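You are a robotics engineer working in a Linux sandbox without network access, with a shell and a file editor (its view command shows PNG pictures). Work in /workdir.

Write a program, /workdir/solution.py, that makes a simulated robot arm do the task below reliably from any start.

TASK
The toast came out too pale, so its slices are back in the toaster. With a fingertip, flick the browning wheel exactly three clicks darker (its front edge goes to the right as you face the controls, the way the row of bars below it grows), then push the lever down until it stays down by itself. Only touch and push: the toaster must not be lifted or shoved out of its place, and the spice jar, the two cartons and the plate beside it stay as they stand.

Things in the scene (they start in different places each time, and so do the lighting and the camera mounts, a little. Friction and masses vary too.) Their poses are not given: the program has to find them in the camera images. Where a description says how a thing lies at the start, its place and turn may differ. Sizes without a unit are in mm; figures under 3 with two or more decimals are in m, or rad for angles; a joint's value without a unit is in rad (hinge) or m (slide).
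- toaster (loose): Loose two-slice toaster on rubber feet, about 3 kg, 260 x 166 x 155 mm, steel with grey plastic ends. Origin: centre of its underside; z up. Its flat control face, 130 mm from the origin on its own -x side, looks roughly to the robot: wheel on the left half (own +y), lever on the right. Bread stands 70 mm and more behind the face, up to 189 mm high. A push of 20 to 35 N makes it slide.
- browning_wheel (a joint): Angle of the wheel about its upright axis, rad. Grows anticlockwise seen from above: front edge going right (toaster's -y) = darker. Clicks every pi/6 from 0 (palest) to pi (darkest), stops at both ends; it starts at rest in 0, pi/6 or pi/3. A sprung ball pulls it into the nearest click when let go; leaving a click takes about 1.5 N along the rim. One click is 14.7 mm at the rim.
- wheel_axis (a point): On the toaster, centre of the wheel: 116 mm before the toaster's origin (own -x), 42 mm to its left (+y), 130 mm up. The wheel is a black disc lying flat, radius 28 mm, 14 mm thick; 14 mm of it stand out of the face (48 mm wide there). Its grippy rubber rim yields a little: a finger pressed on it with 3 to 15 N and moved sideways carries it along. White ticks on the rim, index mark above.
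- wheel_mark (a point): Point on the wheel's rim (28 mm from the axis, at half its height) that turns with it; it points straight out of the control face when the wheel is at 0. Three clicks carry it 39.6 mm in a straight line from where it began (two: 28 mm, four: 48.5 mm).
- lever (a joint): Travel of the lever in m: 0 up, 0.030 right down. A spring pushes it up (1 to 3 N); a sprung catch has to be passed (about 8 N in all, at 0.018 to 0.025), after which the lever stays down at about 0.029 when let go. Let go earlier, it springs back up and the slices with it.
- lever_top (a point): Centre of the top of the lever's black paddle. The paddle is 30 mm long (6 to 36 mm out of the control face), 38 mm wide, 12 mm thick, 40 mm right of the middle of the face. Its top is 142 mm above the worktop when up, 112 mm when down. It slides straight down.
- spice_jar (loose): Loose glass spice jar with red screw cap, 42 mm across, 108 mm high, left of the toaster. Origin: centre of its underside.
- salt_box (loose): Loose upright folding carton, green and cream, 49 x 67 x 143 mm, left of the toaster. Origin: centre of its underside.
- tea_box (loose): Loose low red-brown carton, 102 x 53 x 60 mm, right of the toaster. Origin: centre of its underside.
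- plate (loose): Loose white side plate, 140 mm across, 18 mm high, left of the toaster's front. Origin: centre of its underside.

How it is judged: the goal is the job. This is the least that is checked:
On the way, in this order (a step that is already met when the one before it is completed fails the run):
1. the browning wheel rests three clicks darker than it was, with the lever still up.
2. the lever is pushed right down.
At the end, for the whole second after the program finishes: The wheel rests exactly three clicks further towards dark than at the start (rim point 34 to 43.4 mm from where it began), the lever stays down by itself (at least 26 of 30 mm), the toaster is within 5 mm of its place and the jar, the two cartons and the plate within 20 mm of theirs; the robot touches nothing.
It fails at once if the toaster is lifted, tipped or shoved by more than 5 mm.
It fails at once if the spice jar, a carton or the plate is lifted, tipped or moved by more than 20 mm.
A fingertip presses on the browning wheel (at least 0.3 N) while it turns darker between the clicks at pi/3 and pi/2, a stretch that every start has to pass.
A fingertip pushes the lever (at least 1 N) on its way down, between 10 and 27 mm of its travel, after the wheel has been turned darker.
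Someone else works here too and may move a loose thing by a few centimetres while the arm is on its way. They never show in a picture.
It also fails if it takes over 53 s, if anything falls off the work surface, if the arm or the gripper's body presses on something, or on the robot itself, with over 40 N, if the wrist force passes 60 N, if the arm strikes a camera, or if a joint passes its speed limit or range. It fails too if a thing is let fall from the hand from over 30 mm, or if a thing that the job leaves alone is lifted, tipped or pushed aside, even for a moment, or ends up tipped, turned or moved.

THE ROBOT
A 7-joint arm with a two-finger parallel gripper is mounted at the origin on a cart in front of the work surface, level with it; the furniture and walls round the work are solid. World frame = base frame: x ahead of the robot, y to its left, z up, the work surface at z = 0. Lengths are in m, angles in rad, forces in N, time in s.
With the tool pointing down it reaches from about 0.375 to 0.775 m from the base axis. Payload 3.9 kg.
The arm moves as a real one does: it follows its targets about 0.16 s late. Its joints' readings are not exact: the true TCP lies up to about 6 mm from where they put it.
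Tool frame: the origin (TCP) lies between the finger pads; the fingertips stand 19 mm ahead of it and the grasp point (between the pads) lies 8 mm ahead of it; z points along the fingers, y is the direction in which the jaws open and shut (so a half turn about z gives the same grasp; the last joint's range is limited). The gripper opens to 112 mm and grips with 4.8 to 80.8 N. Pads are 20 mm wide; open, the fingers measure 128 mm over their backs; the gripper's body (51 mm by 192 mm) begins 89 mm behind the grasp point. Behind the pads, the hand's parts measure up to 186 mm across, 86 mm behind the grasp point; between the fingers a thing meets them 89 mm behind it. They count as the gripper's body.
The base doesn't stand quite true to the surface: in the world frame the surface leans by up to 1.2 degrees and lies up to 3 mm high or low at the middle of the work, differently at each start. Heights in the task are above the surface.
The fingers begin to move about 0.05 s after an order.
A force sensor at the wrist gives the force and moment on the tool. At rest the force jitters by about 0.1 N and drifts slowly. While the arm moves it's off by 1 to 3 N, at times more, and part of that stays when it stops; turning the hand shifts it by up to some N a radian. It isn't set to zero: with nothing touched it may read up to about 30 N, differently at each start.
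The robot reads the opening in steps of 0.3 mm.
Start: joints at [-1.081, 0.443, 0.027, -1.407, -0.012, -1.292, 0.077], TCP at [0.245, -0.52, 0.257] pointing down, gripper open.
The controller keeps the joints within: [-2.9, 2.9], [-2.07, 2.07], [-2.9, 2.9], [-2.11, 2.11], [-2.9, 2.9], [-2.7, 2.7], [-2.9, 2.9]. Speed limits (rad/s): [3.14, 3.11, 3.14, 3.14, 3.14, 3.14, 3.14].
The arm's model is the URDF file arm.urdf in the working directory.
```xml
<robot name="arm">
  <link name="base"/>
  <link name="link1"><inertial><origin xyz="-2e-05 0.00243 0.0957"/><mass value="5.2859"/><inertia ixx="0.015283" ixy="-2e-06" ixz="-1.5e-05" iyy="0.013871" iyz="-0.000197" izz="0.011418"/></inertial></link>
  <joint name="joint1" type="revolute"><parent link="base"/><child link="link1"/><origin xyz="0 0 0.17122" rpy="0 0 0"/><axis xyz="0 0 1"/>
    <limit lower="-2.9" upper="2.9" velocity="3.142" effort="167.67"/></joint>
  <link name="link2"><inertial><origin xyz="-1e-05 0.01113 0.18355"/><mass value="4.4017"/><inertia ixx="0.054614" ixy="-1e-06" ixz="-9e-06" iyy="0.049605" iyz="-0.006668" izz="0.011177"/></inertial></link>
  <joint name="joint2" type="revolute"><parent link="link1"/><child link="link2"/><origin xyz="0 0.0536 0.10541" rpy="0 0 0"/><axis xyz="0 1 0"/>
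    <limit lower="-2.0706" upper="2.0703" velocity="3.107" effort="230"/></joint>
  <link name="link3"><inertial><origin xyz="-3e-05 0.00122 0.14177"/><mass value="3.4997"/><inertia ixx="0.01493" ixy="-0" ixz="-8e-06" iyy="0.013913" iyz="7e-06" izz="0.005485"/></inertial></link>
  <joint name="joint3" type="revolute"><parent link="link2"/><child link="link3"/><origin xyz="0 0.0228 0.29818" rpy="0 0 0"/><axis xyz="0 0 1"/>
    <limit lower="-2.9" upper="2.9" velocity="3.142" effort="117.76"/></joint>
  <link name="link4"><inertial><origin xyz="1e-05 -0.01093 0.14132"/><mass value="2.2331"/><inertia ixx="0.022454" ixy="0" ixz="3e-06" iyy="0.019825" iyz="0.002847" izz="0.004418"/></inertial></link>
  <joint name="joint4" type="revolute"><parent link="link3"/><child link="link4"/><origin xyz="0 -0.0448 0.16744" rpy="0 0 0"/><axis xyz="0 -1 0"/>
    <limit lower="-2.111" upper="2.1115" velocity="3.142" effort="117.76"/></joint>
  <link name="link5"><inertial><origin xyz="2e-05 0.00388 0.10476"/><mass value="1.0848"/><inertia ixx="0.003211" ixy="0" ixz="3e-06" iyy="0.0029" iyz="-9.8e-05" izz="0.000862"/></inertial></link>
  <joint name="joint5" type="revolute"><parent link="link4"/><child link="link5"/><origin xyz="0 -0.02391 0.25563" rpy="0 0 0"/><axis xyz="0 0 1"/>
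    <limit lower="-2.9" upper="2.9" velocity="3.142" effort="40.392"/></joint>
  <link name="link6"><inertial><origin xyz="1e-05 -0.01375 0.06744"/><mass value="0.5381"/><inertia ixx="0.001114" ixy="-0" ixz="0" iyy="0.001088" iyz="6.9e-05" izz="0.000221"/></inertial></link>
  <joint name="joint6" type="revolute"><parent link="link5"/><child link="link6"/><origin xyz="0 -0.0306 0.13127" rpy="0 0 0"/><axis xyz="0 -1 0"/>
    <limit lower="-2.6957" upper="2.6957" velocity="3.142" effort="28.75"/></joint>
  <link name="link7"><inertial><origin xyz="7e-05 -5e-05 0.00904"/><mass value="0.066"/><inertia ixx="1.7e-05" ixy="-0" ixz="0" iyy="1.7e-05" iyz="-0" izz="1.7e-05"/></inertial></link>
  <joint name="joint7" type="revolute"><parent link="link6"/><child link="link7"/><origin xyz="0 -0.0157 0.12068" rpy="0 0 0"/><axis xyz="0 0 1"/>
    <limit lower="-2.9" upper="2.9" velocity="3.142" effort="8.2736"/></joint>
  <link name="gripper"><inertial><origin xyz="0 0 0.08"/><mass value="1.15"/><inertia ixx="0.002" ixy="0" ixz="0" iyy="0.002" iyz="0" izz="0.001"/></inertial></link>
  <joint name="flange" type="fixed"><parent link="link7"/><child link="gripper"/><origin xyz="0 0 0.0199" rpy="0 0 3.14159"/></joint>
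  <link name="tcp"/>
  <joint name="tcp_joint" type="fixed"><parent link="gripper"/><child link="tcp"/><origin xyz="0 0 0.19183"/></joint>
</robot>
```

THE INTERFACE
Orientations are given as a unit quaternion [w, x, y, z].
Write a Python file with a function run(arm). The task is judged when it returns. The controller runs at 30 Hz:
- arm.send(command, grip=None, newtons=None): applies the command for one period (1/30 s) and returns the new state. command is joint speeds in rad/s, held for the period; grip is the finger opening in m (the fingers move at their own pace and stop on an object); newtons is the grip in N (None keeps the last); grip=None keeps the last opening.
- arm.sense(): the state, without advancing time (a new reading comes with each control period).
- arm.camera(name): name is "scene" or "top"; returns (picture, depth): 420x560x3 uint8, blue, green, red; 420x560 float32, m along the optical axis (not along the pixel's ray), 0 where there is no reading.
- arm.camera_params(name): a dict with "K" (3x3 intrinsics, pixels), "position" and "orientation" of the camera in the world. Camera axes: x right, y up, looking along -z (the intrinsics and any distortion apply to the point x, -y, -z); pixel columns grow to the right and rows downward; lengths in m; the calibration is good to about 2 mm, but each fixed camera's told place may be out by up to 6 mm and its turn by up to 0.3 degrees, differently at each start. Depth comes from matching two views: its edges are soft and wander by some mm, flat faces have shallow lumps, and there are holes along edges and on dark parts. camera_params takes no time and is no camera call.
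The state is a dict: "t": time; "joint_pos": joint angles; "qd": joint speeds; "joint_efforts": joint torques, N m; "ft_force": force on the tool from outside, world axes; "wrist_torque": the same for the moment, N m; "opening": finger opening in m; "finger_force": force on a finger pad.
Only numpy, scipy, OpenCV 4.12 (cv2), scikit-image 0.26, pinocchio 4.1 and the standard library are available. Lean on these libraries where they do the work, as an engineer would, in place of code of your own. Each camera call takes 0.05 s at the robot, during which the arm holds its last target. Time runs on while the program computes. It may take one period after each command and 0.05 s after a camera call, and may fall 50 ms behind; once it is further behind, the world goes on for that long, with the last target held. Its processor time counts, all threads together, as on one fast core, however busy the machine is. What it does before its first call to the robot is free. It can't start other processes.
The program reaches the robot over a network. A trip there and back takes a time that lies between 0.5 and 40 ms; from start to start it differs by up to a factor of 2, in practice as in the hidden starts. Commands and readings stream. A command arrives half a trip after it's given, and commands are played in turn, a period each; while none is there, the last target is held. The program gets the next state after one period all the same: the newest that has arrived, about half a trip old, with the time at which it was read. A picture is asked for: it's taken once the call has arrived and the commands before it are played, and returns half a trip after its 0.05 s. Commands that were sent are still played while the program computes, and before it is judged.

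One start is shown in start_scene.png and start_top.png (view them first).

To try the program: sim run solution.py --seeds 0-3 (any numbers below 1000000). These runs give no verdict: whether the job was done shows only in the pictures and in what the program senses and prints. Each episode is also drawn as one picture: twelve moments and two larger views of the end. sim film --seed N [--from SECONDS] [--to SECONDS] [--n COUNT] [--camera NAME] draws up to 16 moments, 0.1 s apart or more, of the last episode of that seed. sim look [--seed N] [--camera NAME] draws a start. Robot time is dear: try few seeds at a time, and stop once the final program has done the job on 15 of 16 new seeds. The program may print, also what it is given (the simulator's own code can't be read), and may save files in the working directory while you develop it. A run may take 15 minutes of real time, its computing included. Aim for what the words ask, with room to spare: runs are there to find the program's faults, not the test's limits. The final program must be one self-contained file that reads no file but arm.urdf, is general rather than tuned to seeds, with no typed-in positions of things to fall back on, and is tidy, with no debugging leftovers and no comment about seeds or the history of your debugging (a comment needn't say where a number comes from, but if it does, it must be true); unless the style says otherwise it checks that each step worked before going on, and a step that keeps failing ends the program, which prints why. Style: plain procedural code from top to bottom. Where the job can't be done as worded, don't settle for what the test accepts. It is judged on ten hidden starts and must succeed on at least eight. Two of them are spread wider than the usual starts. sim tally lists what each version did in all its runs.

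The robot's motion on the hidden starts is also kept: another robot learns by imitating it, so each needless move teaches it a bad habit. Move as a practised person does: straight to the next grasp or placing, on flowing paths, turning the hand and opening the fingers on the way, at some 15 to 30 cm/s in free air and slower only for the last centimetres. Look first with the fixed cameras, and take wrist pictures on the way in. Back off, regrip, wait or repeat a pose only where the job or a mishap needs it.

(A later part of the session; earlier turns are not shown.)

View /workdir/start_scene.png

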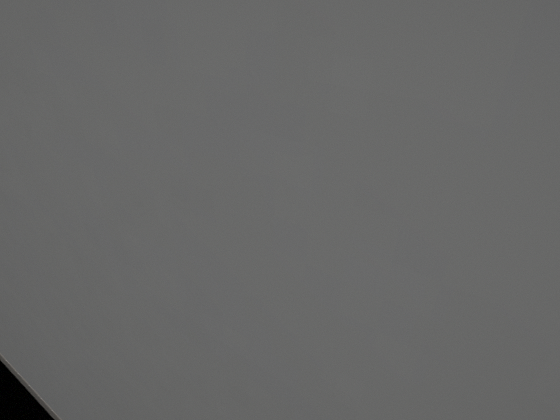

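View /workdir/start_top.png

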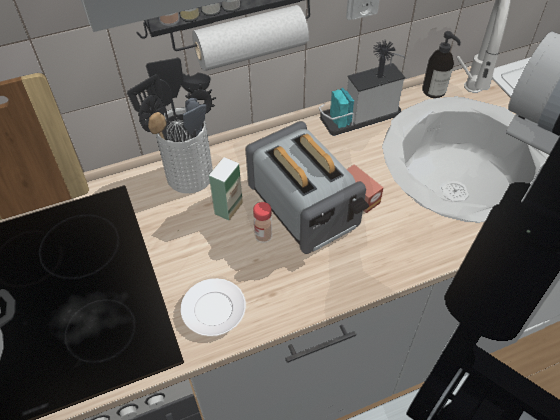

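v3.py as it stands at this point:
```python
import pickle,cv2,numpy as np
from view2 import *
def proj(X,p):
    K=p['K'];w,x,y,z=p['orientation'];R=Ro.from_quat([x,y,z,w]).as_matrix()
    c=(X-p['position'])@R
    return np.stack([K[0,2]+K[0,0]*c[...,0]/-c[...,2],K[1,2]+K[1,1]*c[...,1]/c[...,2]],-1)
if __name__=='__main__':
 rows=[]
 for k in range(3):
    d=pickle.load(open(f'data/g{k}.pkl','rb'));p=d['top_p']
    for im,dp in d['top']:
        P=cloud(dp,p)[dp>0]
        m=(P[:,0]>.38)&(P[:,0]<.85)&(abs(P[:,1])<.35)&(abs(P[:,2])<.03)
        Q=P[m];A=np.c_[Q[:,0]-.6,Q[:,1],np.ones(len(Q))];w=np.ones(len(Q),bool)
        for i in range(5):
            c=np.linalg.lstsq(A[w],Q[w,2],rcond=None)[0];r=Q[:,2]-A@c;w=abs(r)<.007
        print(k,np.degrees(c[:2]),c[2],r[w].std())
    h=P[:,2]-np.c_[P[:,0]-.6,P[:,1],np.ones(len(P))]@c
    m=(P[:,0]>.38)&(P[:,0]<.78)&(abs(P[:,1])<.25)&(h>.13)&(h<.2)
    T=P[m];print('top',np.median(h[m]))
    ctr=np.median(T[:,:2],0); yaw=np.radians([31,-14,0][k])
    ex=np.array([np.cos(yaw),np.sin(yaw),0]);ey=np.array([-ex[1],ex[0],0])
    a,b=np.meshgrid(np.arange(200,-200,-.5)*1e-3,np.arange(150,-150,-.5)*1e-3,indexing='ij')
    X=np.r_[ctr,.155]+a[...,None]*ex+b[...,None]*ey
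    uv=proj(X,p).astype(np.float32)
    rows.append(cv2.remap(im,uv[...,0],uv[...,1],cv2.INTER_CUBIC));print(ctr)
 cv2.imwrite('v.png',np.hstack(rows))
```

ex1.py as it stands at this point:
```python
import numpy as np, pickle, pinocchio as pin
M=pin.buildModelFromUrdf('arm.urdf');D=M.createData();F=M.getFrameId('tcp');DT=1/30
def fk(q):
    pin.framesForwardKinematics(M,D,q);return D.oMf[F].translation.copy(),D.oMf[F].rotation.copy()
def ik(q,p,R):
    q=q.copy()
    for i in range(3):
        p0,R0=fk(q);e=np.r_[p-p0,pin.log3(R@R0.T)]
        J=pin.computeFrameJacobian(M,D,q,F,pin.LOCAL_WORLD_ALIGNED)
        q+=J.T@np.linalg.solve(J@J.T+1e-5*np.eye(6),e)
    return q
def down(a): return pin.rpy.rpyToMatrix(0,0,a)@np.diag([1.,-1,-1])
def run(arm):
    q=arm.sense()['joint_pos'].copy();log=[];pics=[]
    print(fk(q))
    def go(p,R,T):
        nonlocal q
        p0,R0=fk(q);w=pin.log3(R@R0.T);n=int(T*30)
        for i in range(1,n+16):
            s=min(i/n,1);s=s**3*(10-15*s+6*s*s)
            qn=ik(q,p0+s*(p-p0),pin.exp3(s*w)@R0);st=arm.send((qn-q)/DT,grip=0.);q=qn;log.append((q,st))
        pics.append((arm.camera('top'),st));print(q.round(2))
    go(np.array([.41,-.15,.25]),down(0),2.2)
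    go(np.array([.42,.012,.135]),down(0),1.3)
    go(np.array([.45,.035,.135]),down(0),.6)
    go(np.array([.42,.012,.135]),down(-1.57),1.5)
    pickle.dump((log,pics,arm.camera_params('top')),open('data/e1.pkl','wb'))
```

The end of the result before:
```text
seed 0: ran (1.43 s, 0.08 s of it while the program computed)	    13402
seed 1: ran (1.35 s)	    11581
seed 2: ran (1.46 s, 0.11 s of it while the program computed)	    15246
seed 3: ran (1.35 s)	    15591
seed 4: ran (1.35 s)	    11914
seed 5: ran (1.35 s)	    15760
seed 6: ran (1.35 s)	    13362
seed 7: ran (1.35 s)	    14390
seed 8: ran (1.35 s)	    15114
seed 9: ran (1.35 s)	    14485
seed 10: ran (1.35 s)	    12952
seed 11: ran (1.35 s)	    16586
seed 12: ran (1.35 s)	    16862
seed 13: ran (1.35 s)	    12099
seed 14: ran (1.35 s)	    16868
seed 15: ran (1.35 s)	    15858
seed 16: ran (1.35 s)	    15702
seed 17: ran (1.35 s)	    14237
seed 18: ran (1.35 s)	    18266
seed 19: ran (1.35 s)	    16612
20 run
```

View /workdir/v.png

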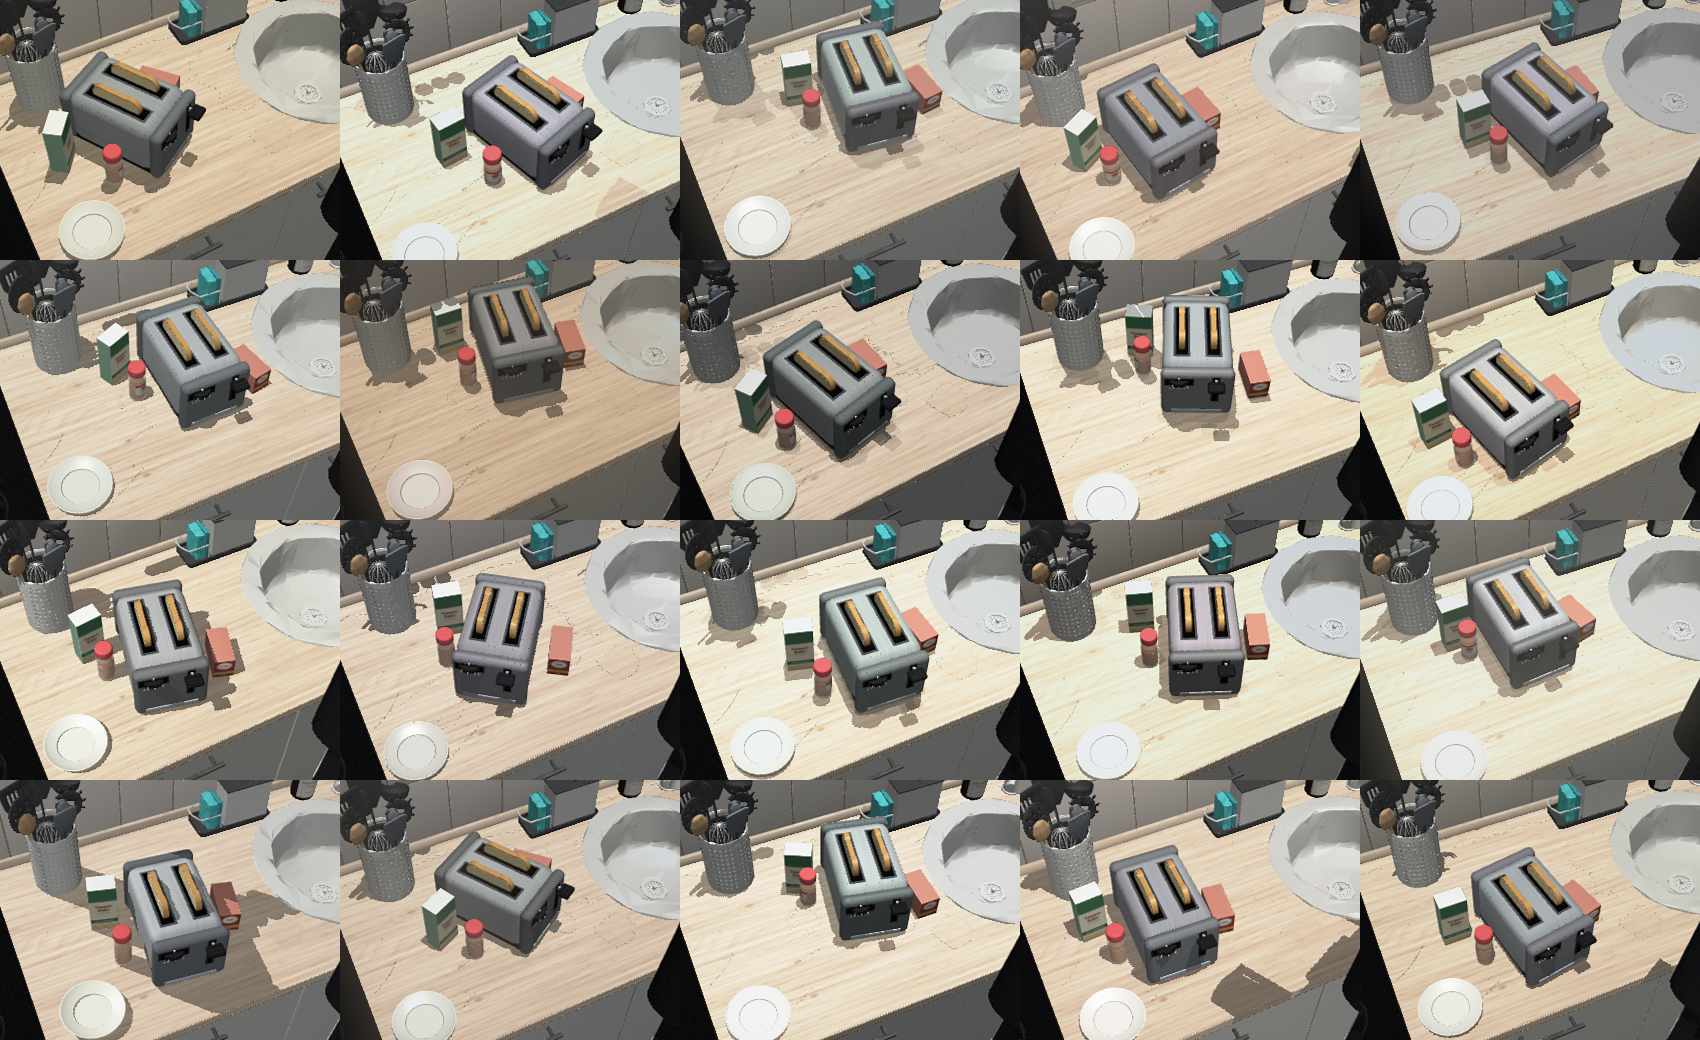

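```bash
cd /workdir; cat > fit0.py <<'E'
from v3 import *
import glob
from scipy import ndimage as ni, optimize as op
def plane(P):
    m=(P[:,0]>.38)&(P[:,0]<.85)&(abs(P[:,1])<.35)&(abs(P[:,2])<.03)
    Q=P[m];A=np.c_[Q[:,0]-.6,Q[:,1],np.ones(len(Q))];w=np.ones(len(Q),bool)
    for i in range(5):
        c=np.linalg.lstsq(A[w],Q[w,2],rcond=None)[0];r=Q[:,2]-A@c;w=abs(r)<.007
    return c
def W(L,pose,c):
    x,y,a=pose;R=Ro.from_rotvec([c[1],-c[0],0]).as_matrix()@Ro.from_rotvec([0,0,a]).as_matrix()
    return L@R.T+[x,y,c[0]*(x-.6)+c[1]*y+c[2]]
E=[]
for s in(-.036,.036):
    for x in np.linspace(-.07,.07,15):E.append([x,s+.015,.151,0,1,0])
    for y in np.linspace(-.012,.012,8):E.append([-.073,s+y,.151,-1,0,0])
    for x in np.linspace(-.07,-.06,3):E.append([x,s-.015,.151,0,-1,0])
E=np.array(E)
def run1(f):
    (im,dp),p=pickle.load(open(f,'rb'))
    P=cloud(dp,p)[dp>0];c=plane(P);h=P[:,2]-np.c_[P[:,0]-.6,P[:,1],np.ones(len(P))]@c
    T=P[(h>.125)&(h<.2)&(P[:,0]>.3)&(P[:,0]<.9)&(abs(P[:,1])<.4)]
    G=np.zeros((120,160),np.uint8);G[((T[:,0]-.3)/.005).astype(int),((T[:,1]+.4)/.005).astype(int)]=1
    G=cv2.morphologyEx(G,cv2.MORPH_CLOSE,np.ones((3,3)));G=ni.binary_fill_holes(G).astype(np.uint8)
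    G=cv2.morphologyEx(G,cv2.MORPH_OPEN,cv2.getStructuringElement(cv2.MORPH_ELLIPSE,(21,21)))
    l,n=ni.label(G);B=np.argwhere(l==np.argmax(np.bincount(l.ravel())[1:])+1)*.005+[.3025,-.3975]
    v=np.linalg.eigh(np.cov(B.T))[1][:,1];p0=np.r_[B.mean(0),np.arctan(v[1]/v[0])]
    g=cv2.GaussianBlur(im.max(2).astype(np.float32),(0,0),.6)
    def S(pose):
        a,b=[ni.map_coordinates(g,proj(W(E[:,:3]+s*E[:,3:],pose,c),p).T[::-1],order=1) for s in(.005,-.003)]
        return -np.mean((a-b)/(a+b+20))
    best=min((p0+[i,j,k] for i in np.arange(-.02,.021,.004) for j in np.arange(-.02,.021,.004) for k in np.arange(-.15,.16,.05)),key=S)
    r=op.minimize(S,best,method='Nelder-Mead',options=dict(initial_simplex=best+np.vstack([np.zeros(3),np.diag([.002,.002,.03])]),xatol=1e-4))
    print(f,r.x.round(3),(r.x-p0).round(3),round(r.fun,2),np.degrees(c[:2]).round(1),c[2].round(4))
    return im,p,c,r.x
if __name__=='__main__':
    R=[run1(f) for f in sorted(glob.glob('st/*'))]
    pickle.dump(R,open('data/fit0.pkl','wb'))
E
python3 fit0.py
cat > avg.py <<'E'
from fit0 import *
import sys
R=pickle.load(open(sys.argv[1],'rb'))
def tex(L,sel=lambda r:True):
    o=[]
    for r in R:
        if not sel(r):continue
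        im,p,c,pose=r
        uv=proj(W(L,pose,c),p).astype(np.float32);o.append(cv2.remap(im,uv[...,0],uv[...,1],cv2.INTER_CUBIC))
    return (255*(np.mean(o,0)/255)**.7).astype(np.uint8)
def grid(t,a,b):
    for i in np.where(abs(a*1e3-np.round(a*1e2)*10)<.01)[0]:
        t[i,::8]=(0,255,0);cv2.putText(t,'%d'%round(a[i]*1e3),(0,i),0,.35,(0,0,255))
    for j in np.where(abs(b*1e3-np.round(b*1e2)*10)<.01)[0]:
        t[::8,j]=(0,255,0);cv2.putText(t,'%d'%round(b[j]*1e3),(j-8,12),0,.35,(0,0,255))
    return t
y=np.arange(100,-100,-.25)*1e-3;x=np.arange(140,-180,-.25)*1e-3;z=np.arange(160,0,-.25)*1e-3
X,Y=np.meshgrid(x,y,indexing='ij');A=grid(tex(np.dstack([X,Y,X*0+.151])),x,y)
Z,Y=np.meshgrid(z,y,indexing='ij');L=np.dstack([Z*0-.13,Y,Z])
B=np.vstack([grid(tex(L,lambda r:r[3][2]<-.15),z,y),grid(tex(L,lambda r:r[3][2]>.1),z,y)])
cv2.imwrite('v.png',np.hstack([A,B]))
E
python3 avg.py data/fit0.pkl
```

View /workdir/v.png

```text
st/11581.pkl [0.65  0.078 0.548] [ 0.012 -0.004 -0.048] -0.69 [-1.   0.3] -0.0038
st/11914.pkl [ 0.612 -0.041  0.31 ] [ 0.021 -0.008 -0.205] -0.71 [-0.8 -0.2] -0.0101
st/12099.pkl [ 0.666 -0.055 -0.138] [ 0.002 -0.003  0.065] -0.48 [-0.4  0.4] 0.0091
st/12952.pkl [0.633 0.058 0.106] [ 0.003 -0.001  0.063] -0.43 [-0.8  0.9] -0.0057
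st/13362.pkl [ 0.613 -0.035  0.281] [ 0.    -0.004  0.015] -0.44 [-0.3 -0.3] 0.0114
st/13402.pkl [ 0.659 -0.051  0.01 ] [ 0.008 -0.003 -0.045] -0.69 [0.  0.7] 0.0066
st/14237.pkl [ 0.699 -0.054 -0.205] [0.003 0.    0.014] -0.44 [0.2 1. ] 0.0015
st/14390.pkl [0.612 0.036 0.241] [ 0.011 -0.002 -0.01 ] -0.71 [0.9 1.1] 0.0034
st/14485.pkl [ 0.7   -0.033 -0.407] [ 0.004 -0.007  0.051] -0.69 [-0.8 -0.3] -0.0001
st/15114.pkl [0.575 0.082 0.21 ] [ 0.007 -0.005 -0.046] -0.74 [-0.7  0. ] 0.0021
st/15246.pkl [ 0.604  0.035 -0.238] [ 0.006 -0.001 -0.003] -0.72 [0.2 0.7] 0.0053
st/15591.pkl [ 0.632  0.02  -0.623] [ 0.007 -0.001  0.025] -0.55 [1.1 0. ] -0.0026
st/15702.pkl [ 0.58  -0.035 -0.074] [ 0.006 -0.007  0.043] -0.71 [ 0.1 -0.8] -0.0001
st/15760.pkl [ 0.628 -0.04  -0.416] [ 0.007 -0.004  0.027] -0.72 [0.3 1. ] -0.0023
st/15858.pkl [0.682 0.009 0.061] [ 0.003 -0.002 -0.056] -0.46 [0.5 1. ] -0.0018
st/16586.pkl [ 0.577  0.025 -0.121] [ 0.002 -0.003 -0.004] -0.72 [ 0.4 -0.4] -0.0031
st/16612.pkl [0.669 0.012 0.573] [ 0.018 -0.003 -0.097] -0.55 [0.7 0.7] -0.0047
st/16862.pkl [ 0.669 -0.064 -0.205] [ 0.01  -0.004 -0.005] -0.7 [ 1.1 -0.4] 0.0059
st/16868.pkl [ 0.63   0.082 -0.055] [ 0.01  -0.006  0.015] -0.71 [ 0.9 -0.3] -0.0038
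st/18266.pkl [0.569 0.041 0.144] [ 0.007 -0.002  0.032] -0.71 [0.8 0.4] -0.0057
```

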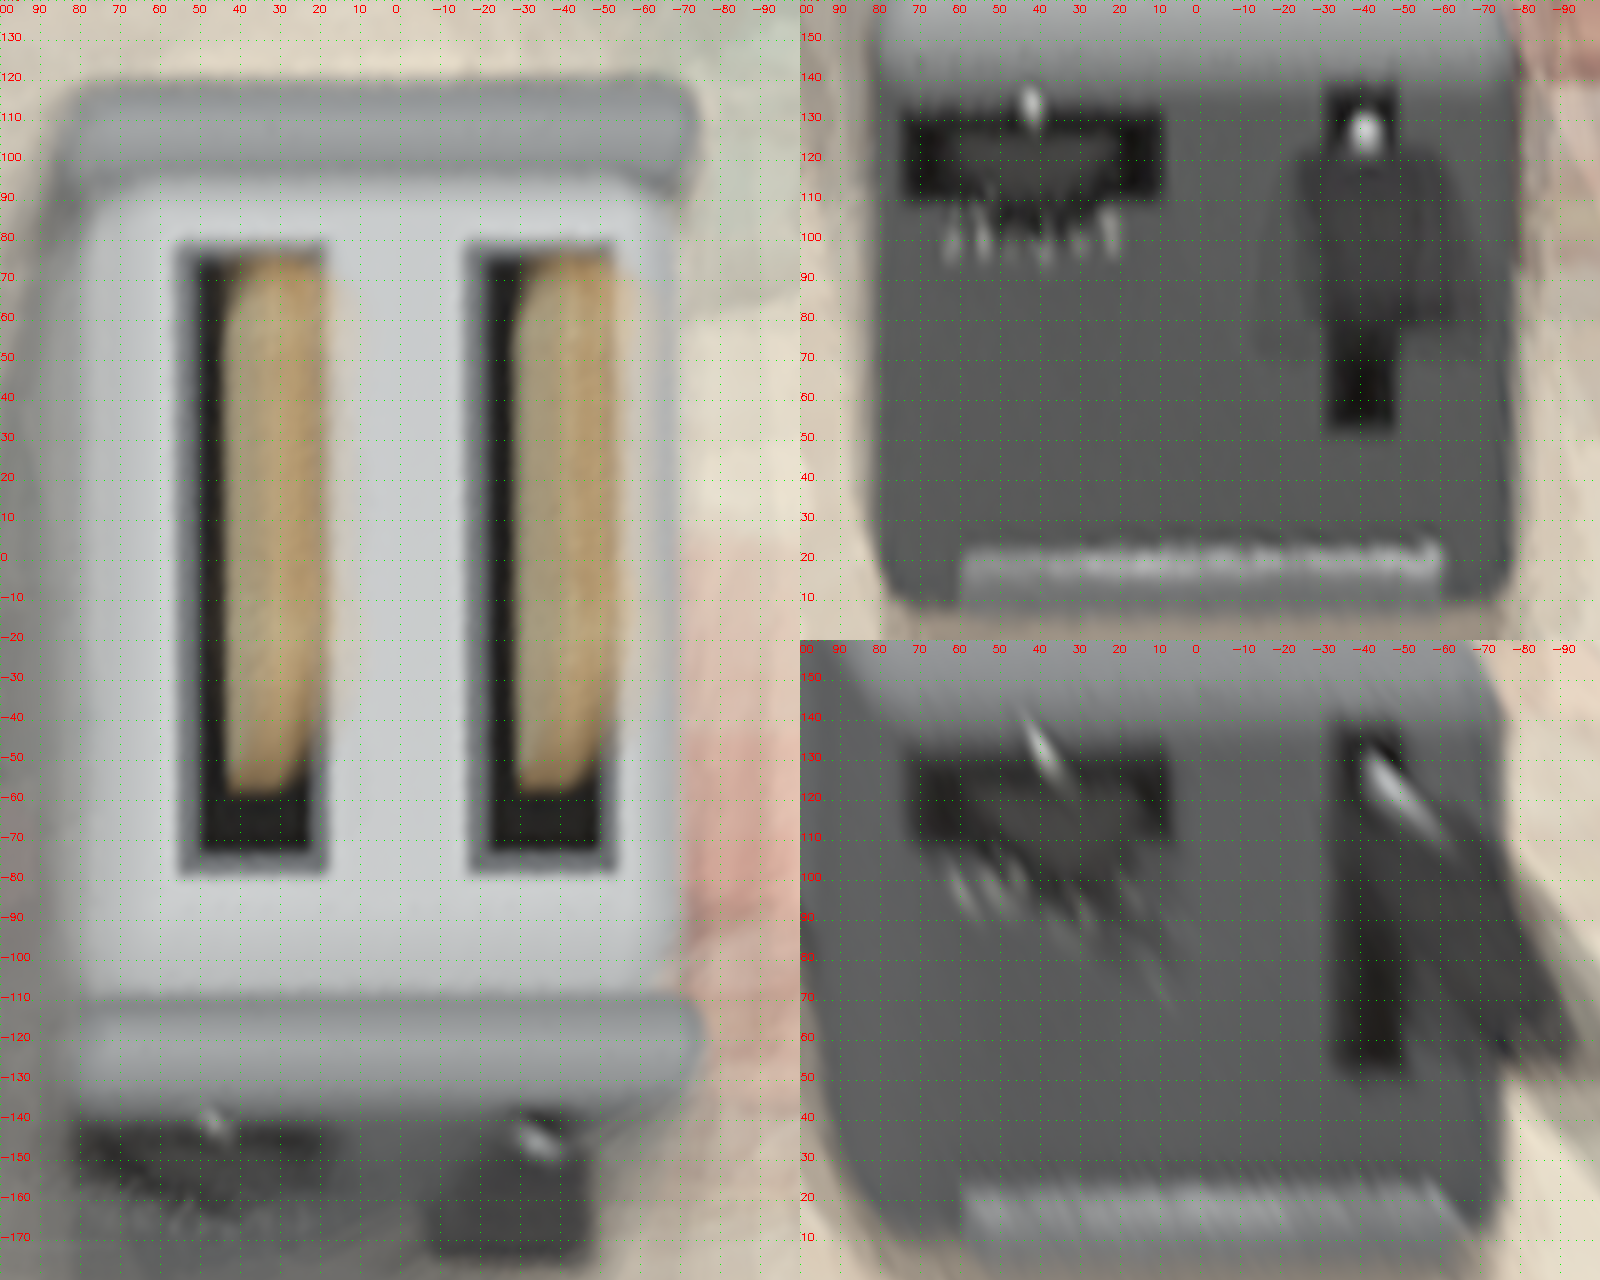

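```bash
cd /workdir; cat > reach.py <<'E'
from ex1 import *
from scipy.optimize import least_squares
cam=np.array([-.15,.39,1.15])
q0=np.array([-.5,.2,.5,-2,-.1,-.9,0.])
for p in ([.38,0,.131],[.41,0,.131],[.41,.15,.131],[.45,.2,.131],[.55,.15,.2],[.45,-.1,.131],[.6,-.1,.2],[.6,.05,.2]):
  for j3 in (0,.3,.6,.9):
    def r(q):
        x,R=fk(q);return np.r_[x-p,pin.log3(R@down(0).T),q[2]-j3]
    q=least_squares(r,q0).x;fk(q)
    el=D.oMi[4].act(np.array([0,.08,0]))
    out=[]
    for t in (np.array(p),np.array(p)+[0,-.12,0]):
        u=(t-cam)/np.linalg.norm(t-cam);n=np.cross(u,[0,0,1]);n/=np.linalg.norm(n);out.append((el-cam)@n)
    print(p,j3,q.round(2),np.round(out,2))
E
python3 reach.py
cat > ticks.py <<'E'
from fit0 import *
R=pickle.load(open('data/fit0.pkl','rb'));o=[]
a,z=np.meshgrid(np.radians(np.arange(70,-70,-.5)),np.arange(.145,.115,-.00025))
L=np.dstack([-.122-.028*np.cos(a),.042+.028*np.sin(a),z])
for im,p,c,pose in R:
    uv=proj(W(L,pose,c),p).astype(np.float32);t=cv2.remap(im,uv[...,0],uv[...,1],cv2.INTER_CUBIC)
    t=cv2.convertScaleAbs(t,alpha=1.6);t[-6:,20::60]=(0,0,255);cv2.putText(t,'%.2f'%pose[2],(0,12),0,.4,(0,255,0));o.append(t)
cv2.imwrite('v.png',np.vstack([np.hstack(o[i:i+4]) for i in range(0,20,4)]))
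E
python3 ticks.py
```

View /workdir/v.png

```text
[0.38, 0, 0.131] 0 [ 0.1   0.21  0.   -2.12 -0.   -0.81  0.1 ] [0.08 0.03]
[0.38, 0, 0.131] 0.3 [-0.16  0.17  0.3  -2.18 -0.07 -0.8   0.18] [0.1  0.05]
[0.38, 0, 0.131] 0.6 [-0.42  0.13  0.6  -2.23 -0.1  -0.8   0.25] [0.11 0.06]
[0.38, 0, 0.131] 0.9 [-0.68  0.11  0.9  -2.28 -0.12 -0.8   0.3 ] [0.13 0.08]
[0.41, 0, 0.131] 0 [ 0.09  0.27  0.   -2.05 -0.   -0.83  0.09] [0.07 0.02]
[0.41, 0, 0.131] 0.3 [-0.16  0.22  0.3  -2.11 -0.09 -0.82  0.19] [0.1  0.04]
[0.41, 0, 0.131] 0.6 [-0.41  0.19  0.6  -2.16 -0.15 -0.82  0.28] [0.12 0.07]
[0.41, 0, 0.131] 0.9 [-0.66  0.18  0.9  -2.21 -0.19 -0.83  0.36] [0.14 0.09]
[0.41, 0.15, 0.131] 0 [ 0.44  0.32 -0.   -1.98 -0.   -0.85  0.44] [0.12 0.07]
[0.41, 0.15, 0.131] 0.3 [ 0.19  0.27  0.3  -2.04 -0.11 -0.85  0.55] [0.14 0.09]
[0.41, 0.15, 0.131] 0.6 [-0.06  0.24  0.6  -2.1  -0.18 -0.85  0.65] [0.17 0.11]
[0.41, 0.15, 0.131] 0.9 [-0.3   0.24  0.9  -2.15 -0.25 -0.86  0.75] [0.19 0.13]
[0.45, 0.2, 0.131] 0 [ 0.5   0.41  0.   -1.82 -0.   -0.9   0.5 ] [0.11 0.06]
[0.45, 0.2, 0.131] 0.3 [ 0.26  0.37  0.3  -1.89 -0.14 -0.9   0.63] [0.15 0.09]
[0.45, 0.2, 0.131] 0.6 [ 0.03  0.35  0.6  -1.95 -0.25 -0.91  0.75] [0.18 0.12]
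[0.45, 0.2, 0.131] 0.9 [-0.2   0.36  0.9  -2.01 -0.35 -0.93  0.88] [0.21 0.15]
[0.55, 0.15, 0.2] 0 [ 0.33  0.48  0.   -1.51 -0.   -1.15  0.33] [0.1  0.05]
[0.55, 0.15, 0.2] 0.3 [ 0.12  0.44  0.3  -1.58 -0.14 -1.15  0.45] [0.14 0.08]
[0.55, 0.15, 0.2] 0.6 [-0.09  0.42  0.6  -1.64 -0.25 -1.16  0.57] [0.18 0.12]
[0.55, 0.15, 0.2] 0.9 [-0.31  0.43  0.9  -1.7  -0.36 -1.19  0.69] [0.22 0.15]
[0.45, -0.1, 0.131] 0 [-0.13  0.36 -0.   -1.91  0.   -0.87 -0.13] [ 0.03 -0.02]
[0.45, -0.1, 0.131] 0.3 [-0.38  0.31  0.3  -1.98 -0.12 -0.87 -0.01] [0.06 0.01]
[0.45, -0.1, 0.131] 0.6 [-0.62  0.29  0.6  -2.04 -0.21 -0.87  0.1 ] [0.09 0.04]
[0.45, -0.1, 0.131] 0.9 [-0.86  0.29  0.9  -2.09 -0.29 -0.89  0.21] [0.13 0.08]
[0.6, -0.1, 0.2] 0 [-0.1   0.56 -0.   -1.38 -0.   -1.2  -0.1 ] [ 0.03 -0.02]
[0.6, -0.1, 0.2] 0.3 [-0.3   0.51  0.3  -1.45 -0.16 -1.2   0.02] [0.08 0.02]
[0.6, -0.1, 0.2] 0.6 [-0.5   0.5   0.6  -1.52 -0.29 -1.22  0.14] [0.12 0.07]
[0.6, -0.1, 0.2] 0.9 [-0.7   0.52  0.9  -1.58 -0.42 -1.25  0.27] [0.17 0.11]
[0.6, 0.05, 0.2] 0 [ 0.15  0.54 -0.   -1.4   0.   -1.19  0.15] [0.07 0.01]
[0.6, 0.05, 0.2] 0.3 [-0.05  0.5   0.3  -1.47 -0.15 -1.19  0.27] [0.11 0.05]
[0.6, 0.05, 0.2] 0.6 [-0.26  0.49  0.6  -1.54 -0.29 -1.21  0.39] [0.16 0.1 ]
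[0.6, 0.05, 0.2] 0.9 [-0.46  0.5   0.9  -1.6  -0.41 -1.24  0.52] [0.2  0.14]
```

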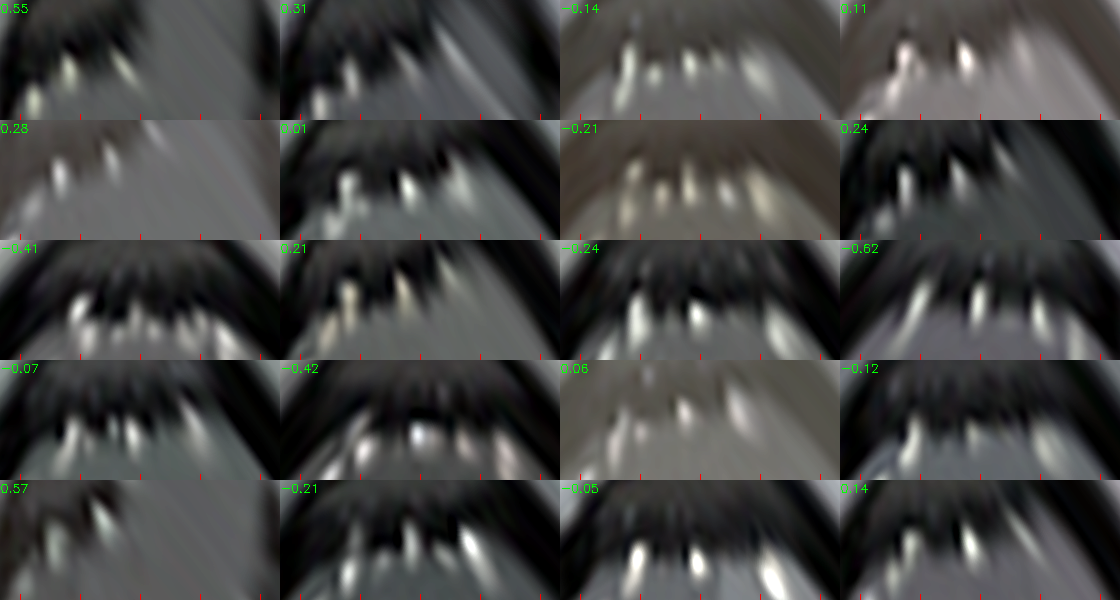

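```bash
cd /workdir; cat > vis.py <<'E'
import cv2
import numpy as np
import pinocchio as pin
from scipy import ndimage, optimize

# Outlines on the toaster in its own frame, in mm. Seen from the camera, each runs with its darker side on the right.
BODY_OUTLINES = [
    [(-55, 20, 151), (-69, 20, 151), (-69, 52, 151), (80, 52, 151)],  # left slot
    [(-55, -52, 151), (-69, -52, 151), (-69, -20, 151), (80, -20, 151)],  # right slot
    [(-105, 60, 153), (-105, -60, 153)],  # front cap against the steel
    [(124, 65, 151), (124, -65, 151)],  # back cap against the worktop
    [(-130, 18, 119), (-130, 9, 119)][::-1],
    [(-130, 66, 119), (-130, 75, 119), (-130, 75, 141), (-130, 9, 141), (-130, 9, 119)],  # wheel window
    [(-130, -48.5, 85), (-130, -48.5, 62), (-130, -31.5, 62), (-130, -31.5, 90)],  # lever slot
    [(-130, -58, 33), (-130, 58, 33)][::-1],  # crumb tray
    [(-130, -70, 17), (-130, 70, 17)],  # lower edge of the face
]
PADDLE_OUTLINE = [(-138, -59, 142), (-166, -59, 142), (-166, -59, 130), (-166, -21, 130), (-138, -21, 130)]


def outline_samples(outlines, spacing=4.0):
    points, directions = [], []
    for line in outlines:
        line = np.array(line, float)
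        for a, b in zip(line, line[1:]):
            length = np.linalg.norm(b - a)
            count = max(1, round(length / spacing))
            for share in (np.arange(count) + 0.5) / count:
                points.append((a + share * (b - a)) / 1000)
                directions.append((b - a) / length)
    return np.array(points), np.array(directions)
E
cat > seg.py <<'E'
from fit0 import *
from vis import *
R=pickle.load(open('data/fit0.pkl','rb'))
segs=[(a,b) for l in BODY_OUTLINES+[PADDLE_OUTLINE] for a,b in zip(l,l[1:])]
offs=np.arange(-3,3.01,.25)
for a,b in segs:
    P,Dn=outline_samples([[a,b]],2);P=P-[.006,0,0];res=[]
    for im,p,c,pose in R:
        g=cv2.GaussianBlur(cv2.cvtColor(im,cv2.COLOR_BGR2GRAY).astype(np.float32),(0,0),.8)
        gy,gx=np.gradient(g)
        uv=proj(W(P,pose,c),p);t=proj(W(P+Dn*.001,pose,c),p)-uv;t/=np.linalg.norm(t,axis=1)[:,None];n=np.c_[t[:,1],-t[:,0]]
        pr=[np.mean(ni.map_coordinates(gx,(uv+o*n).T[::-1],order=1)*n[:,0]+ni.map_coordinates(gy,(uv+o*n).T[::-1],order=1)*n[:,1]) for o in offs]
        res.append((offs[np.argmax(pr)],max(pr),pr[12]))
    res=np.array(res);print(a,b,'off %.2f sd %.2f'%(np.median(res[:,0]),res[:,0].std()),'peak',np.percentile(res[:,1],[10,50]).round(1),'at0',np.percentile(res[:,2],[10,50]).round(1))
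E
python3 seg.py
```

```text
(-55, 20, 151) (-69, 20, 151) off 0.75 sd 0.33 peak [31.4 41.5] at0 [25.3 38.1]
(-69, 20, 151) (-69, 52, 151) off 1.25 sd 0.41 peak [31.4 41.2] at0 [28.4 32.8]
(-69, 52, 151) (80, 52, 151) off 1.38 sd 0.38 peak [34.  40.1] at0 [29.2 33.5]
(-55, -52, 151) (-69, -52, 151) off 0.62 sd 0.28 peak [33.1 41.8] at0 [27.  39.2]
(-69, -52, 151) (-69, -20, 151) off 1.25 sd 0.28 peak [31.2 39.8] at0 [29.1 33.2]
(-69, -20, 151) (80, -20, 151) off 1.25 sd 0.36 peak [35.6 40.1] at0 [29.2 34.9]
(-105, 60, 153) (-105, -60, 153) off 1.00 sd 0.56 peak [13.7 17.7] at0 [ 2.3 10.5]
(124, 65, 151) (124, -65, 151) off 1.00 sd 1.14 peak [ 9.5 33.3] at0 [ 4.3 13.6]
(-130, 9, 119) (-130, 18, 119) off -0.25 sd 0.59 peak [ 8.4 13.5] at0 [ 5.4 12.7]
(-130, 66, 119) (-130, 75, 119) off 0.25 sd 0.56 peak [ 9.2 17.9] at0 [ 8.3 15.3]
(-130, 75, 119) (-130, 75, 141) off 1.25 sd 0.89 peak [ 7.7 15.3] at0 [1.8 9.9]
(-130, 75, 141) (-130, 9, 141) off 0.75 sd 0.74 peak [13.7 20.2] at0 [ 6.  17.3]
(-130, 9, 141) (-130, 9, 119) off -1.00 sd 0.45 peak [ 8.1 13. ] at0 [3.7 7.9]
(-130, -48.5, 85) (-130, -48.5, 62) off -0.62 sd 1.29 peak [ 8.3 12.4] at0 [ 4.2 10.2]
(-130, -48.5, 62) (-130, -31.5, 62) off -0.12 sd 1.03 peak [ 8.3 16.5] at0 [ 7.4 13.7]
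(-130, -31.5, 62) (-130, -31.5, 90) off 1.25 sd 0.71 peak [ 7.5 13.3] at0 [0.2 7.2]
(-130, 58, 33) (-130, -58, 33) off -1.75 sd 1.57 peak [-0.3  5.7] at0 [-27.5 -16.3]
(-130, -70, 17) (-130, 70, 17) off 1.75 sd 2.25 peak [13.2 18.2] at0 [2.2 8.6]
(-138, -59, 142) (-166, -59, 142) off -1.50 sd 0.76 peak [11.2 23.8] at0 [2.7 9.9]
(-166, -59, 142) (-166, -59, 130) off -2.50 sd 1.31 peak [11.3 49.1] at0 [-0.2  4.3]
(-166, -59, 130) (-166, -21, 130) off -1.75 sd 1.70 peak [ 6.4 21.5] at0 [3.  7.3]
(-166, -21, 130) (-138, -21, 130) off 0.75 sd 1.51 peak [1.8 7.5] at0 [-0.7  5.8]
```

```bash
cd /workdir; python3 - <<'E'
s=open('vis.py').read()
a=s.index('BODY_OUTLINES');b=s.index('PADDLE_OUTLINE')
s=s[:a]+'''BODY_OUTLINES = [
    [(-55, 19, 151), (-71, 19, 151), (-71, 53, 151), (80, 53, 151)],  # left slot
    [(-55, -53, 151), (-71, -53, 151), (-71, -19, 151), (80, -19, 151)],  # right slot
    [(-103, 60, 153), (-103, -60, 153)],  # front cap against the steel
    [(125, 65, 151), (125, -65, 151)],  # back cap against the worktop
    [(-130, 66, 119), (-130, 75, 119), (-130, 75, 141), (-130, 9, 141), (-130, 9, 119), (-130, 18, 119)],  # window
    [(-130, -48.5, 85), (-130, -48.5, 62), (-130, -31.5, 62), (-130, -31.5, 90)],  # lever slot
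    [(-130, -58, 33), (-130, 58, 33)],  # crumb tray
]
'''+s[b:]
s+='''

def take_view(arm):
    """One picture from the top camera, with a world point for each pixel (NaN where there is no depth)."""
    picture, depth = arm.camera("top")
    params = arm.camera_params("top")
    w, x, y, z = params["orientation"]
    rotation = pin.Quaternion(w, x, y, z).matrix() @ np.diag([1, -1, -1])
    to_image = params["K"] @ rotation.T
    rows, cols = np.indices(depth.shape, np.float32)
    depth = np.where(depth > 0, depth, np.nan)
    scaled = np.dstack([cols * depth, rows * depth, depth])
    points = cv2.transform(scaled, np.c_[np.linalg.inv(to_image), params["position"]])
    return {"picture": picture, "points": points, "to_image": to_image, "eye": params["position"]}


def project(view, points):
    seen = (points - view["eye"]) @ view["to_image"].T
    return seen[..., :2] / seen[..., 2:]


def back_project(view, pixel, height):
    ray = np.linalg.solve(view["to_image"], [*pixel, 1])
    return view["eye"] + ray * (height - view["eye"][2]) / ray[2]


def fit_worktop(view):
    """Slopes of the worktop along x and y, and its height at the middle of the work as the camera has it."""
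    points = view["points"][::3, ::3].reshape(-1, 3) - WORK_MIDDLE
    points = points[np.all(np.abs(points) < [0.22, 0.35, 0.03], axis=1)]
    design = np.c_[points[:, :2], np.ones(len(points))]
    inliers = np.ones(len(points), bool)
    for _ in range(5):
        plane = np.linalg.lstsq(design[inliers], points[inliers, 2], rcond=None)[0]
        inliers = np.abs(points[:, 2] - design @ plane) < 0.007
    return plane


def toaster_frame(pose, plane):
    """Frame of a toaster standing at (x, y, yaw). The arm's own height for the worktop beats the camera's."""
    x, y, yaw = pose
    rotation = pin.exp3(np.array([plane[1], -plane[0], 0])) @ pin.exp3(np.array([0, 0, yaw]))
    return pin.SE3(rotation, np.array([x, y, plane[:2] @ ([x, y] - WORK_MIDDLE[:2])]))


def guess_toaster(view, plane):
    """Rough (x, y, yaw) of the largest broad patch that is as high as the toaster's top."""
    cell, reach = 0.005, np.array([0.3, 0.35])
    points = view["points"].reshape(-1, 3) - WORK_MIDDLE
    heights = points[:, 2] - points[:, :2] @ plane[:2] - plane[2]
    points = points[(heights > 0.125) & (heights < 0.2)]
    cells = ((points[np.all(np.abs(points[:, :2]) < reach, axis=1), :2] + reach) / cell).astype(int)
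    grid = np.zeros((2 * reach / cell).astype(int) + 1, np.uint8)
    grid[tuple(cells.T)] = 1
    grid = ndimage.binary_fill_holes(cv2.morphologyEx(grid, cv2.MORPH_CLOSE, np.ones((3, 3)))).astype(np.uint8)
    grid = cv2.morphologyEx(grid, cv2.MORPH_OPEN, cv2.getStructuringElement(cv2.MORPH_ELLIPSE, (21, 21)))
    labels, count = ndimage.label(grid)
    if count == 0:
        return None
    patch = (np.argwhere(labels == 1 + np.argmax(np.bincount(labels.ravel())[1:])) + 0.5) * cell - reach
    long_axis = np.linalg.eigh(np.cov(patch.T))[1][:, 1]
    return np.r_[patch.mean(axis=0) + WORK_MIDDLE[:2], np.arctan(long_axis[1] / long_axis[0])]


def edge_field(image, softness):
    """Image gradients, squashed to a length below 1 so that faint and strong edges count nearly alike."""
    down, right = np.gradient(cv2.GaussianBlur(image.astype(np.float32), (0, 0), 0.8))
    return np.stack([right, down]) / np.sqrt(right**2 + down**2 + softness**2)


def toaster_edges(view):
    """Edge field of the picture, blank where the arm is in the way."""
    field = edge_field(cv2.cvtColor(view["picture"], cv2.COLOR_BGR2GRAY), 8)
    hidden = cv2.dilate((view["points"][..., 2] > 0.23).astype(np.uint8), np.ones((5, 5)))
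    return field * (1 - hidden)


def project_outline(view, samples, frame):
    """Pixels of the outline's samples and, at each, the image direction in which it gets brighter."""
    points, directions = samples
    pixels = project(view, points @ frame.rotation.T + frame.translation)
    along = project(view, (points + 1e-3 * directions) @ frame.rotation.T + frame.translation) - pixels
    return pixels, along[:, ::-1] * [1, -1] / np.linalg.norm(along, axis=1, keepdims=True)


def agreement(field, pixels, normals):
    """How well the edges follow the outline, from -1 to 1."""
    gradients = [ndimage.map_coordinates(part, pixels.T[::-1], order=1) for part in field]
    return np.mean(np.sum(np.transpose(gradients) * normals, axis=1))


def best_shift(field, pixels, normals, reach):
    """Agreement at, and size of, the best whole-pixel shift of the outline."""
    windows = np.lib.stride_tricks.sliding_window_view(field, (2 * reach + 1,) * 2, axis=(1, 2))
    cols, rows = np.clip(np.round(pixels).astype(int) - reach, 0, np.array(windows.shape[2:0:-1]) - 1).T
    scores = np.tensordot(normals.T.astype(np.float32), windows[:, rows, cols], 2) / len(pixels)
    row, col = np.unravel_index(np.argmax(scores), scores.shape)
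    return scores[row, col], np.array([col, row]) - reach


def polish(score, start, steps):
    simplex = start + np.vstack([np.zeros(len(start)), np.diag(steps)])
    result = optimize.minimize(lambda x: -score(x), start, method="Nelder-Mead",
                               options={"initial_simplex": simplex, "xatol": max(steps) / 10, "fatol": 1e-3})
    return result.x, -result.fun


def fit_toaster(view, plane, guess):
    """Pose (x, y, yaw) near the guess at which the toaster's outlines fit the picture, and their agreement."""
    field = toaster_edges(view)
    samples = outline_samples(BODY_OUTLINES + [PADDLE_OUTLINE])
    candidates = []
    for yaw in guess[2] + np.linspace(-0.36, 0.36, 13):
        frame = toaster_frame([*guess[:2], yaw], plane)
        score, shift = best_shift(field, *project_outline(view, samples, frame), 30)
        top = frame.act(np.array([0, 0, 0.14]))
        moved = back_project(view, project(view, top) + shift, top[2]) - top
        candidates.append((score, *(guess[:2] + moved[:2]), yaw))
    return polish(lambda pose: agreement(field, *project_outline(view, samples, toaster_frame(pose, plane))),
                  np.array(max(candidates)[1:]), [0.002, 0.002, 0.02])
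'''
s=s.replace('# Outlines on','WORK_MIDDLE = np.array([0.6, 0.0, 0.0])\n\n# Outlines on')
open('vis.py','w').write(s)
E
cat > seg.py <<'E'
import pickle,glob,time,sys
from vis import *
ni=ndimage
class A:
    def __init__(s,d):s.d=d
    def camera(s,n):return s.d[0]
    def camera_params(s,n):return s.d[1]
R=[]
for f in sorted(glob.glob('st/*')):
    t=time.process_time();v=take_view(A(pickle.load(open(f,'rb'))));pl=fit_worktop(v);g=guess_toaster(v,pl);t1=time.process_time();po,sc=fit_toaster(v,pl,g)
    print(f,po.round(3),(po-g).round(3),round(sc,2),round(t1-t,3),round(time.process_time()-t1,3));R.append((v,toaster_frame(po,pl)))
segs=[(a,b) for l in BODY_OUTLINES+[PADDLE_OUTLINE] for a,b in zip(l,l[1:])]
offs=np.arange(-3,3.01,.125)
for a,b in segs:
    S=outline_samples([[a,b]],2);res=[]
    for v,fr in R:
        F=edge_field(cv2.cvtColor(v['picture'],cv2.COLOR_BGR2GRAY),30);uv,n=project_outline(v,S,fr)
        pr=[agreement(F,uv+o*n,n) for o in offs]
        res.append((offs[np.argmax(pr)],max(pr),pr[24]))
    res=np.array(res);print(a,b,'off %.2f sd %.2f'%(np.median(res[:,0]),res[:,0].std()),'peak',np.percentile(res[:,1],[10,50]).round(1),'at0',np.percentile(res[:,2],[10,50]).round(1))
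E
OMP_NUM_THREADS=1 python3 seg.py
```

```text
st/11581.pkl [0.643 0.08  0.554] [ 0.003 -0.003 -0.023] 0.87 0.07 0.237
st/11914.pkl [ 0.6   -0.034  0.318] [ 0.008 -0.001 -0.197] 0.89 0.024 0.085
st/12099.pkl [ 0.668 -0.056 -0.136] [ 0.004 -0.004  0.067] 0.81 0.019 0.093
st/12952.pkl [0.625 0.062 0.102] [-0.005  0.003  0.059] 0.86 0.021 0.092
st/13362.pkl [ 0.618 -0.04   0.266] [ 0.005 -0.009 -0.001] 0.85 0.024 0.094
st/13402.pkl [ 0.658 -0.051  0.005] [ 0.006 -0.003 -0.05 ] 0.85 0.022 0.069
st/14237.pkl [ 0.696 -0.053 -0.212] [0.001 0.001 0.007] 0.77 0.021 0.078
st/14390.pkl [0.609 0.036 0.245] [ 0.008 -0.001 -0.006] 0.87 0.025 0.104
st/14485.pkl [ 0.694 -0.029 -0.406] [-0.002 -0.003  0.052] 0.75 0.023 0.091
st/15114.pkl [0.572 0.084 0.218] [ 0.004 -0.003 -0.038] 0.89 0.018 0.106
st/15246.pkl [ 0.602  0.037 -0.229] [0.004 0.001 0.007] 0.9 0.041 0.096
st/15591.pkl [ 0.626  0.024 -0.631] [0.001 0.002 0.033] 0.85 0.03 0.182
st/15702.pkl [ 0.575 -0.033 -0.069] [ 0.001 -0.004  0.048] 0.88 0.035 0.133
st/15760.pkl [ 0.623 -0.034 -0.395] [0.002 0.002 0.048] 0.8 0.026 0.084
st/15858.pkl [0.678 0.011 0.054] [-0.002 -0.    -0.063] 0.83 0.022 0.094
st/16586.pkl [ 0.569  0.029 -0.12 ] [-0.008  0.001  0.006] 0.89 0.033 0.172
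st/16612.pkl [0.662 0.014 0.564] [ 0.011 -0.001 -0.105] 0.89 0.019 0.077
st/16862.pkl [ 0.668 -0.063 -0.2  ] [ 0.009 -0.002 -0.003] 0.78 0.052 0.293
st/16868.pkl [ 0.621  0.086 -0.044] [ 0.001 -0.003  0.026] 0.9 0.021 0.241
st/18266.pkl [0.561 0.046 0.153] [-0.002  0.003  0.042] 0.88 0.03 0.087
(-55, 19, 151) (-71, 19, 151) off 1.25 sd 0.27 peak [0.7 0.8] at0 [0.6 0.7]
(-71, 19, 151) (-71, 53, 151) off 0.88 sd 0.43 peak [0.7 0.8] at0 [0.6 0.7]
(-71, 53, 151) (80, 53, 151) off 0.00 sd 0.28 peak [0.7 0.8] at0 [0.7 0.8]
(-55, -53, 151) (-71, -53, 151) off 1.25 sd 0.21 peak [0.7 0.8] at0 [0.6 0.7]
(-71, -53, 151) (-71, -19, 151) off 0.81 sd 0.36 peak [0.7 0.8] at0 [0.7 0.7]
(-71, -19, 151) (80, -19, 151) off -0.12 sd 0.26 peak [0.8 0.8] at0 [0.8 0.8]
(-103, 60, 153) (-103, -60, 153) off -0.38 sd 0.16 peak [0.4 0.5] at0 [0.4 0.5]
(125, 65, 151) (125, -65, 151) off 0.12 sd 0.92 peak [0.3 0.7] at0 [0.3 0.7]
(-130, 66, 119) (-130, 75, 119) off 0.62 sd 0.28 peak [0.3 0.4] at0 [0.2 0.3]
(-130, 75, 119) (-130, 75, 141) off 0.12 sd 0.93 peak [0.3 0.4] at0 [0.3 0.4]
(-130, 75, 141) (-130, 9, 141) off 0.50 sd 0.59 peak [0.4 0.5] at0 [0.4 0.5]
(-130, 9, 141) (-130, 9, 119) off 0.19 sd 0.27 peak [0.3 0.4] at0 [0.2 0.4]
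(-130, 9, 119) (-130, 18, 119) off 0.38 sd 0.39 peak [0.2 0.4] at0 [0.2 0.4]
(-130, -48.5, 85) (-130, -48.5, 62) off 0.19 sd 0.88 peak [0.2 0.4] at0 [0.2 0.4]
(-130, -48.5, 62) (-130, -31.5, 62) off 0.38 sd 0.61 peak [0.3 0.4] at0 [0.3 0.4]
(-130, -31.5, 62) (-130, -31.5, 90) off 0.12 sd 0.26 peak [0.3 0.4] at0 [0.2 0.4]
(-130, -58, 33) (-130, 58, 33) off 0.12 sd 0.65 peak [0.4 0.5] at0 [0.4 0.5]
(-138, -59, 142) (-166, -59, 142) off -0.56 sd 0.51 peak [0.3 0.5] at0 [0.2 0.5]
(-166, -59, 142) (-166, -59, 130) off -1.31 sd 1.03 peak [0.4 0.8] at0 [0.2 0.5]
(-166, -59, 130) (-166, -21, 130) off -1.12 sd 1.23 peak [0.2 0.4] at0 [0.1 0.3]
(-166, -21, 130) (-138, -21, 130) off 0.00 sd 1.43 peak [0.1 0.2] at0 [0.  0.2]
```

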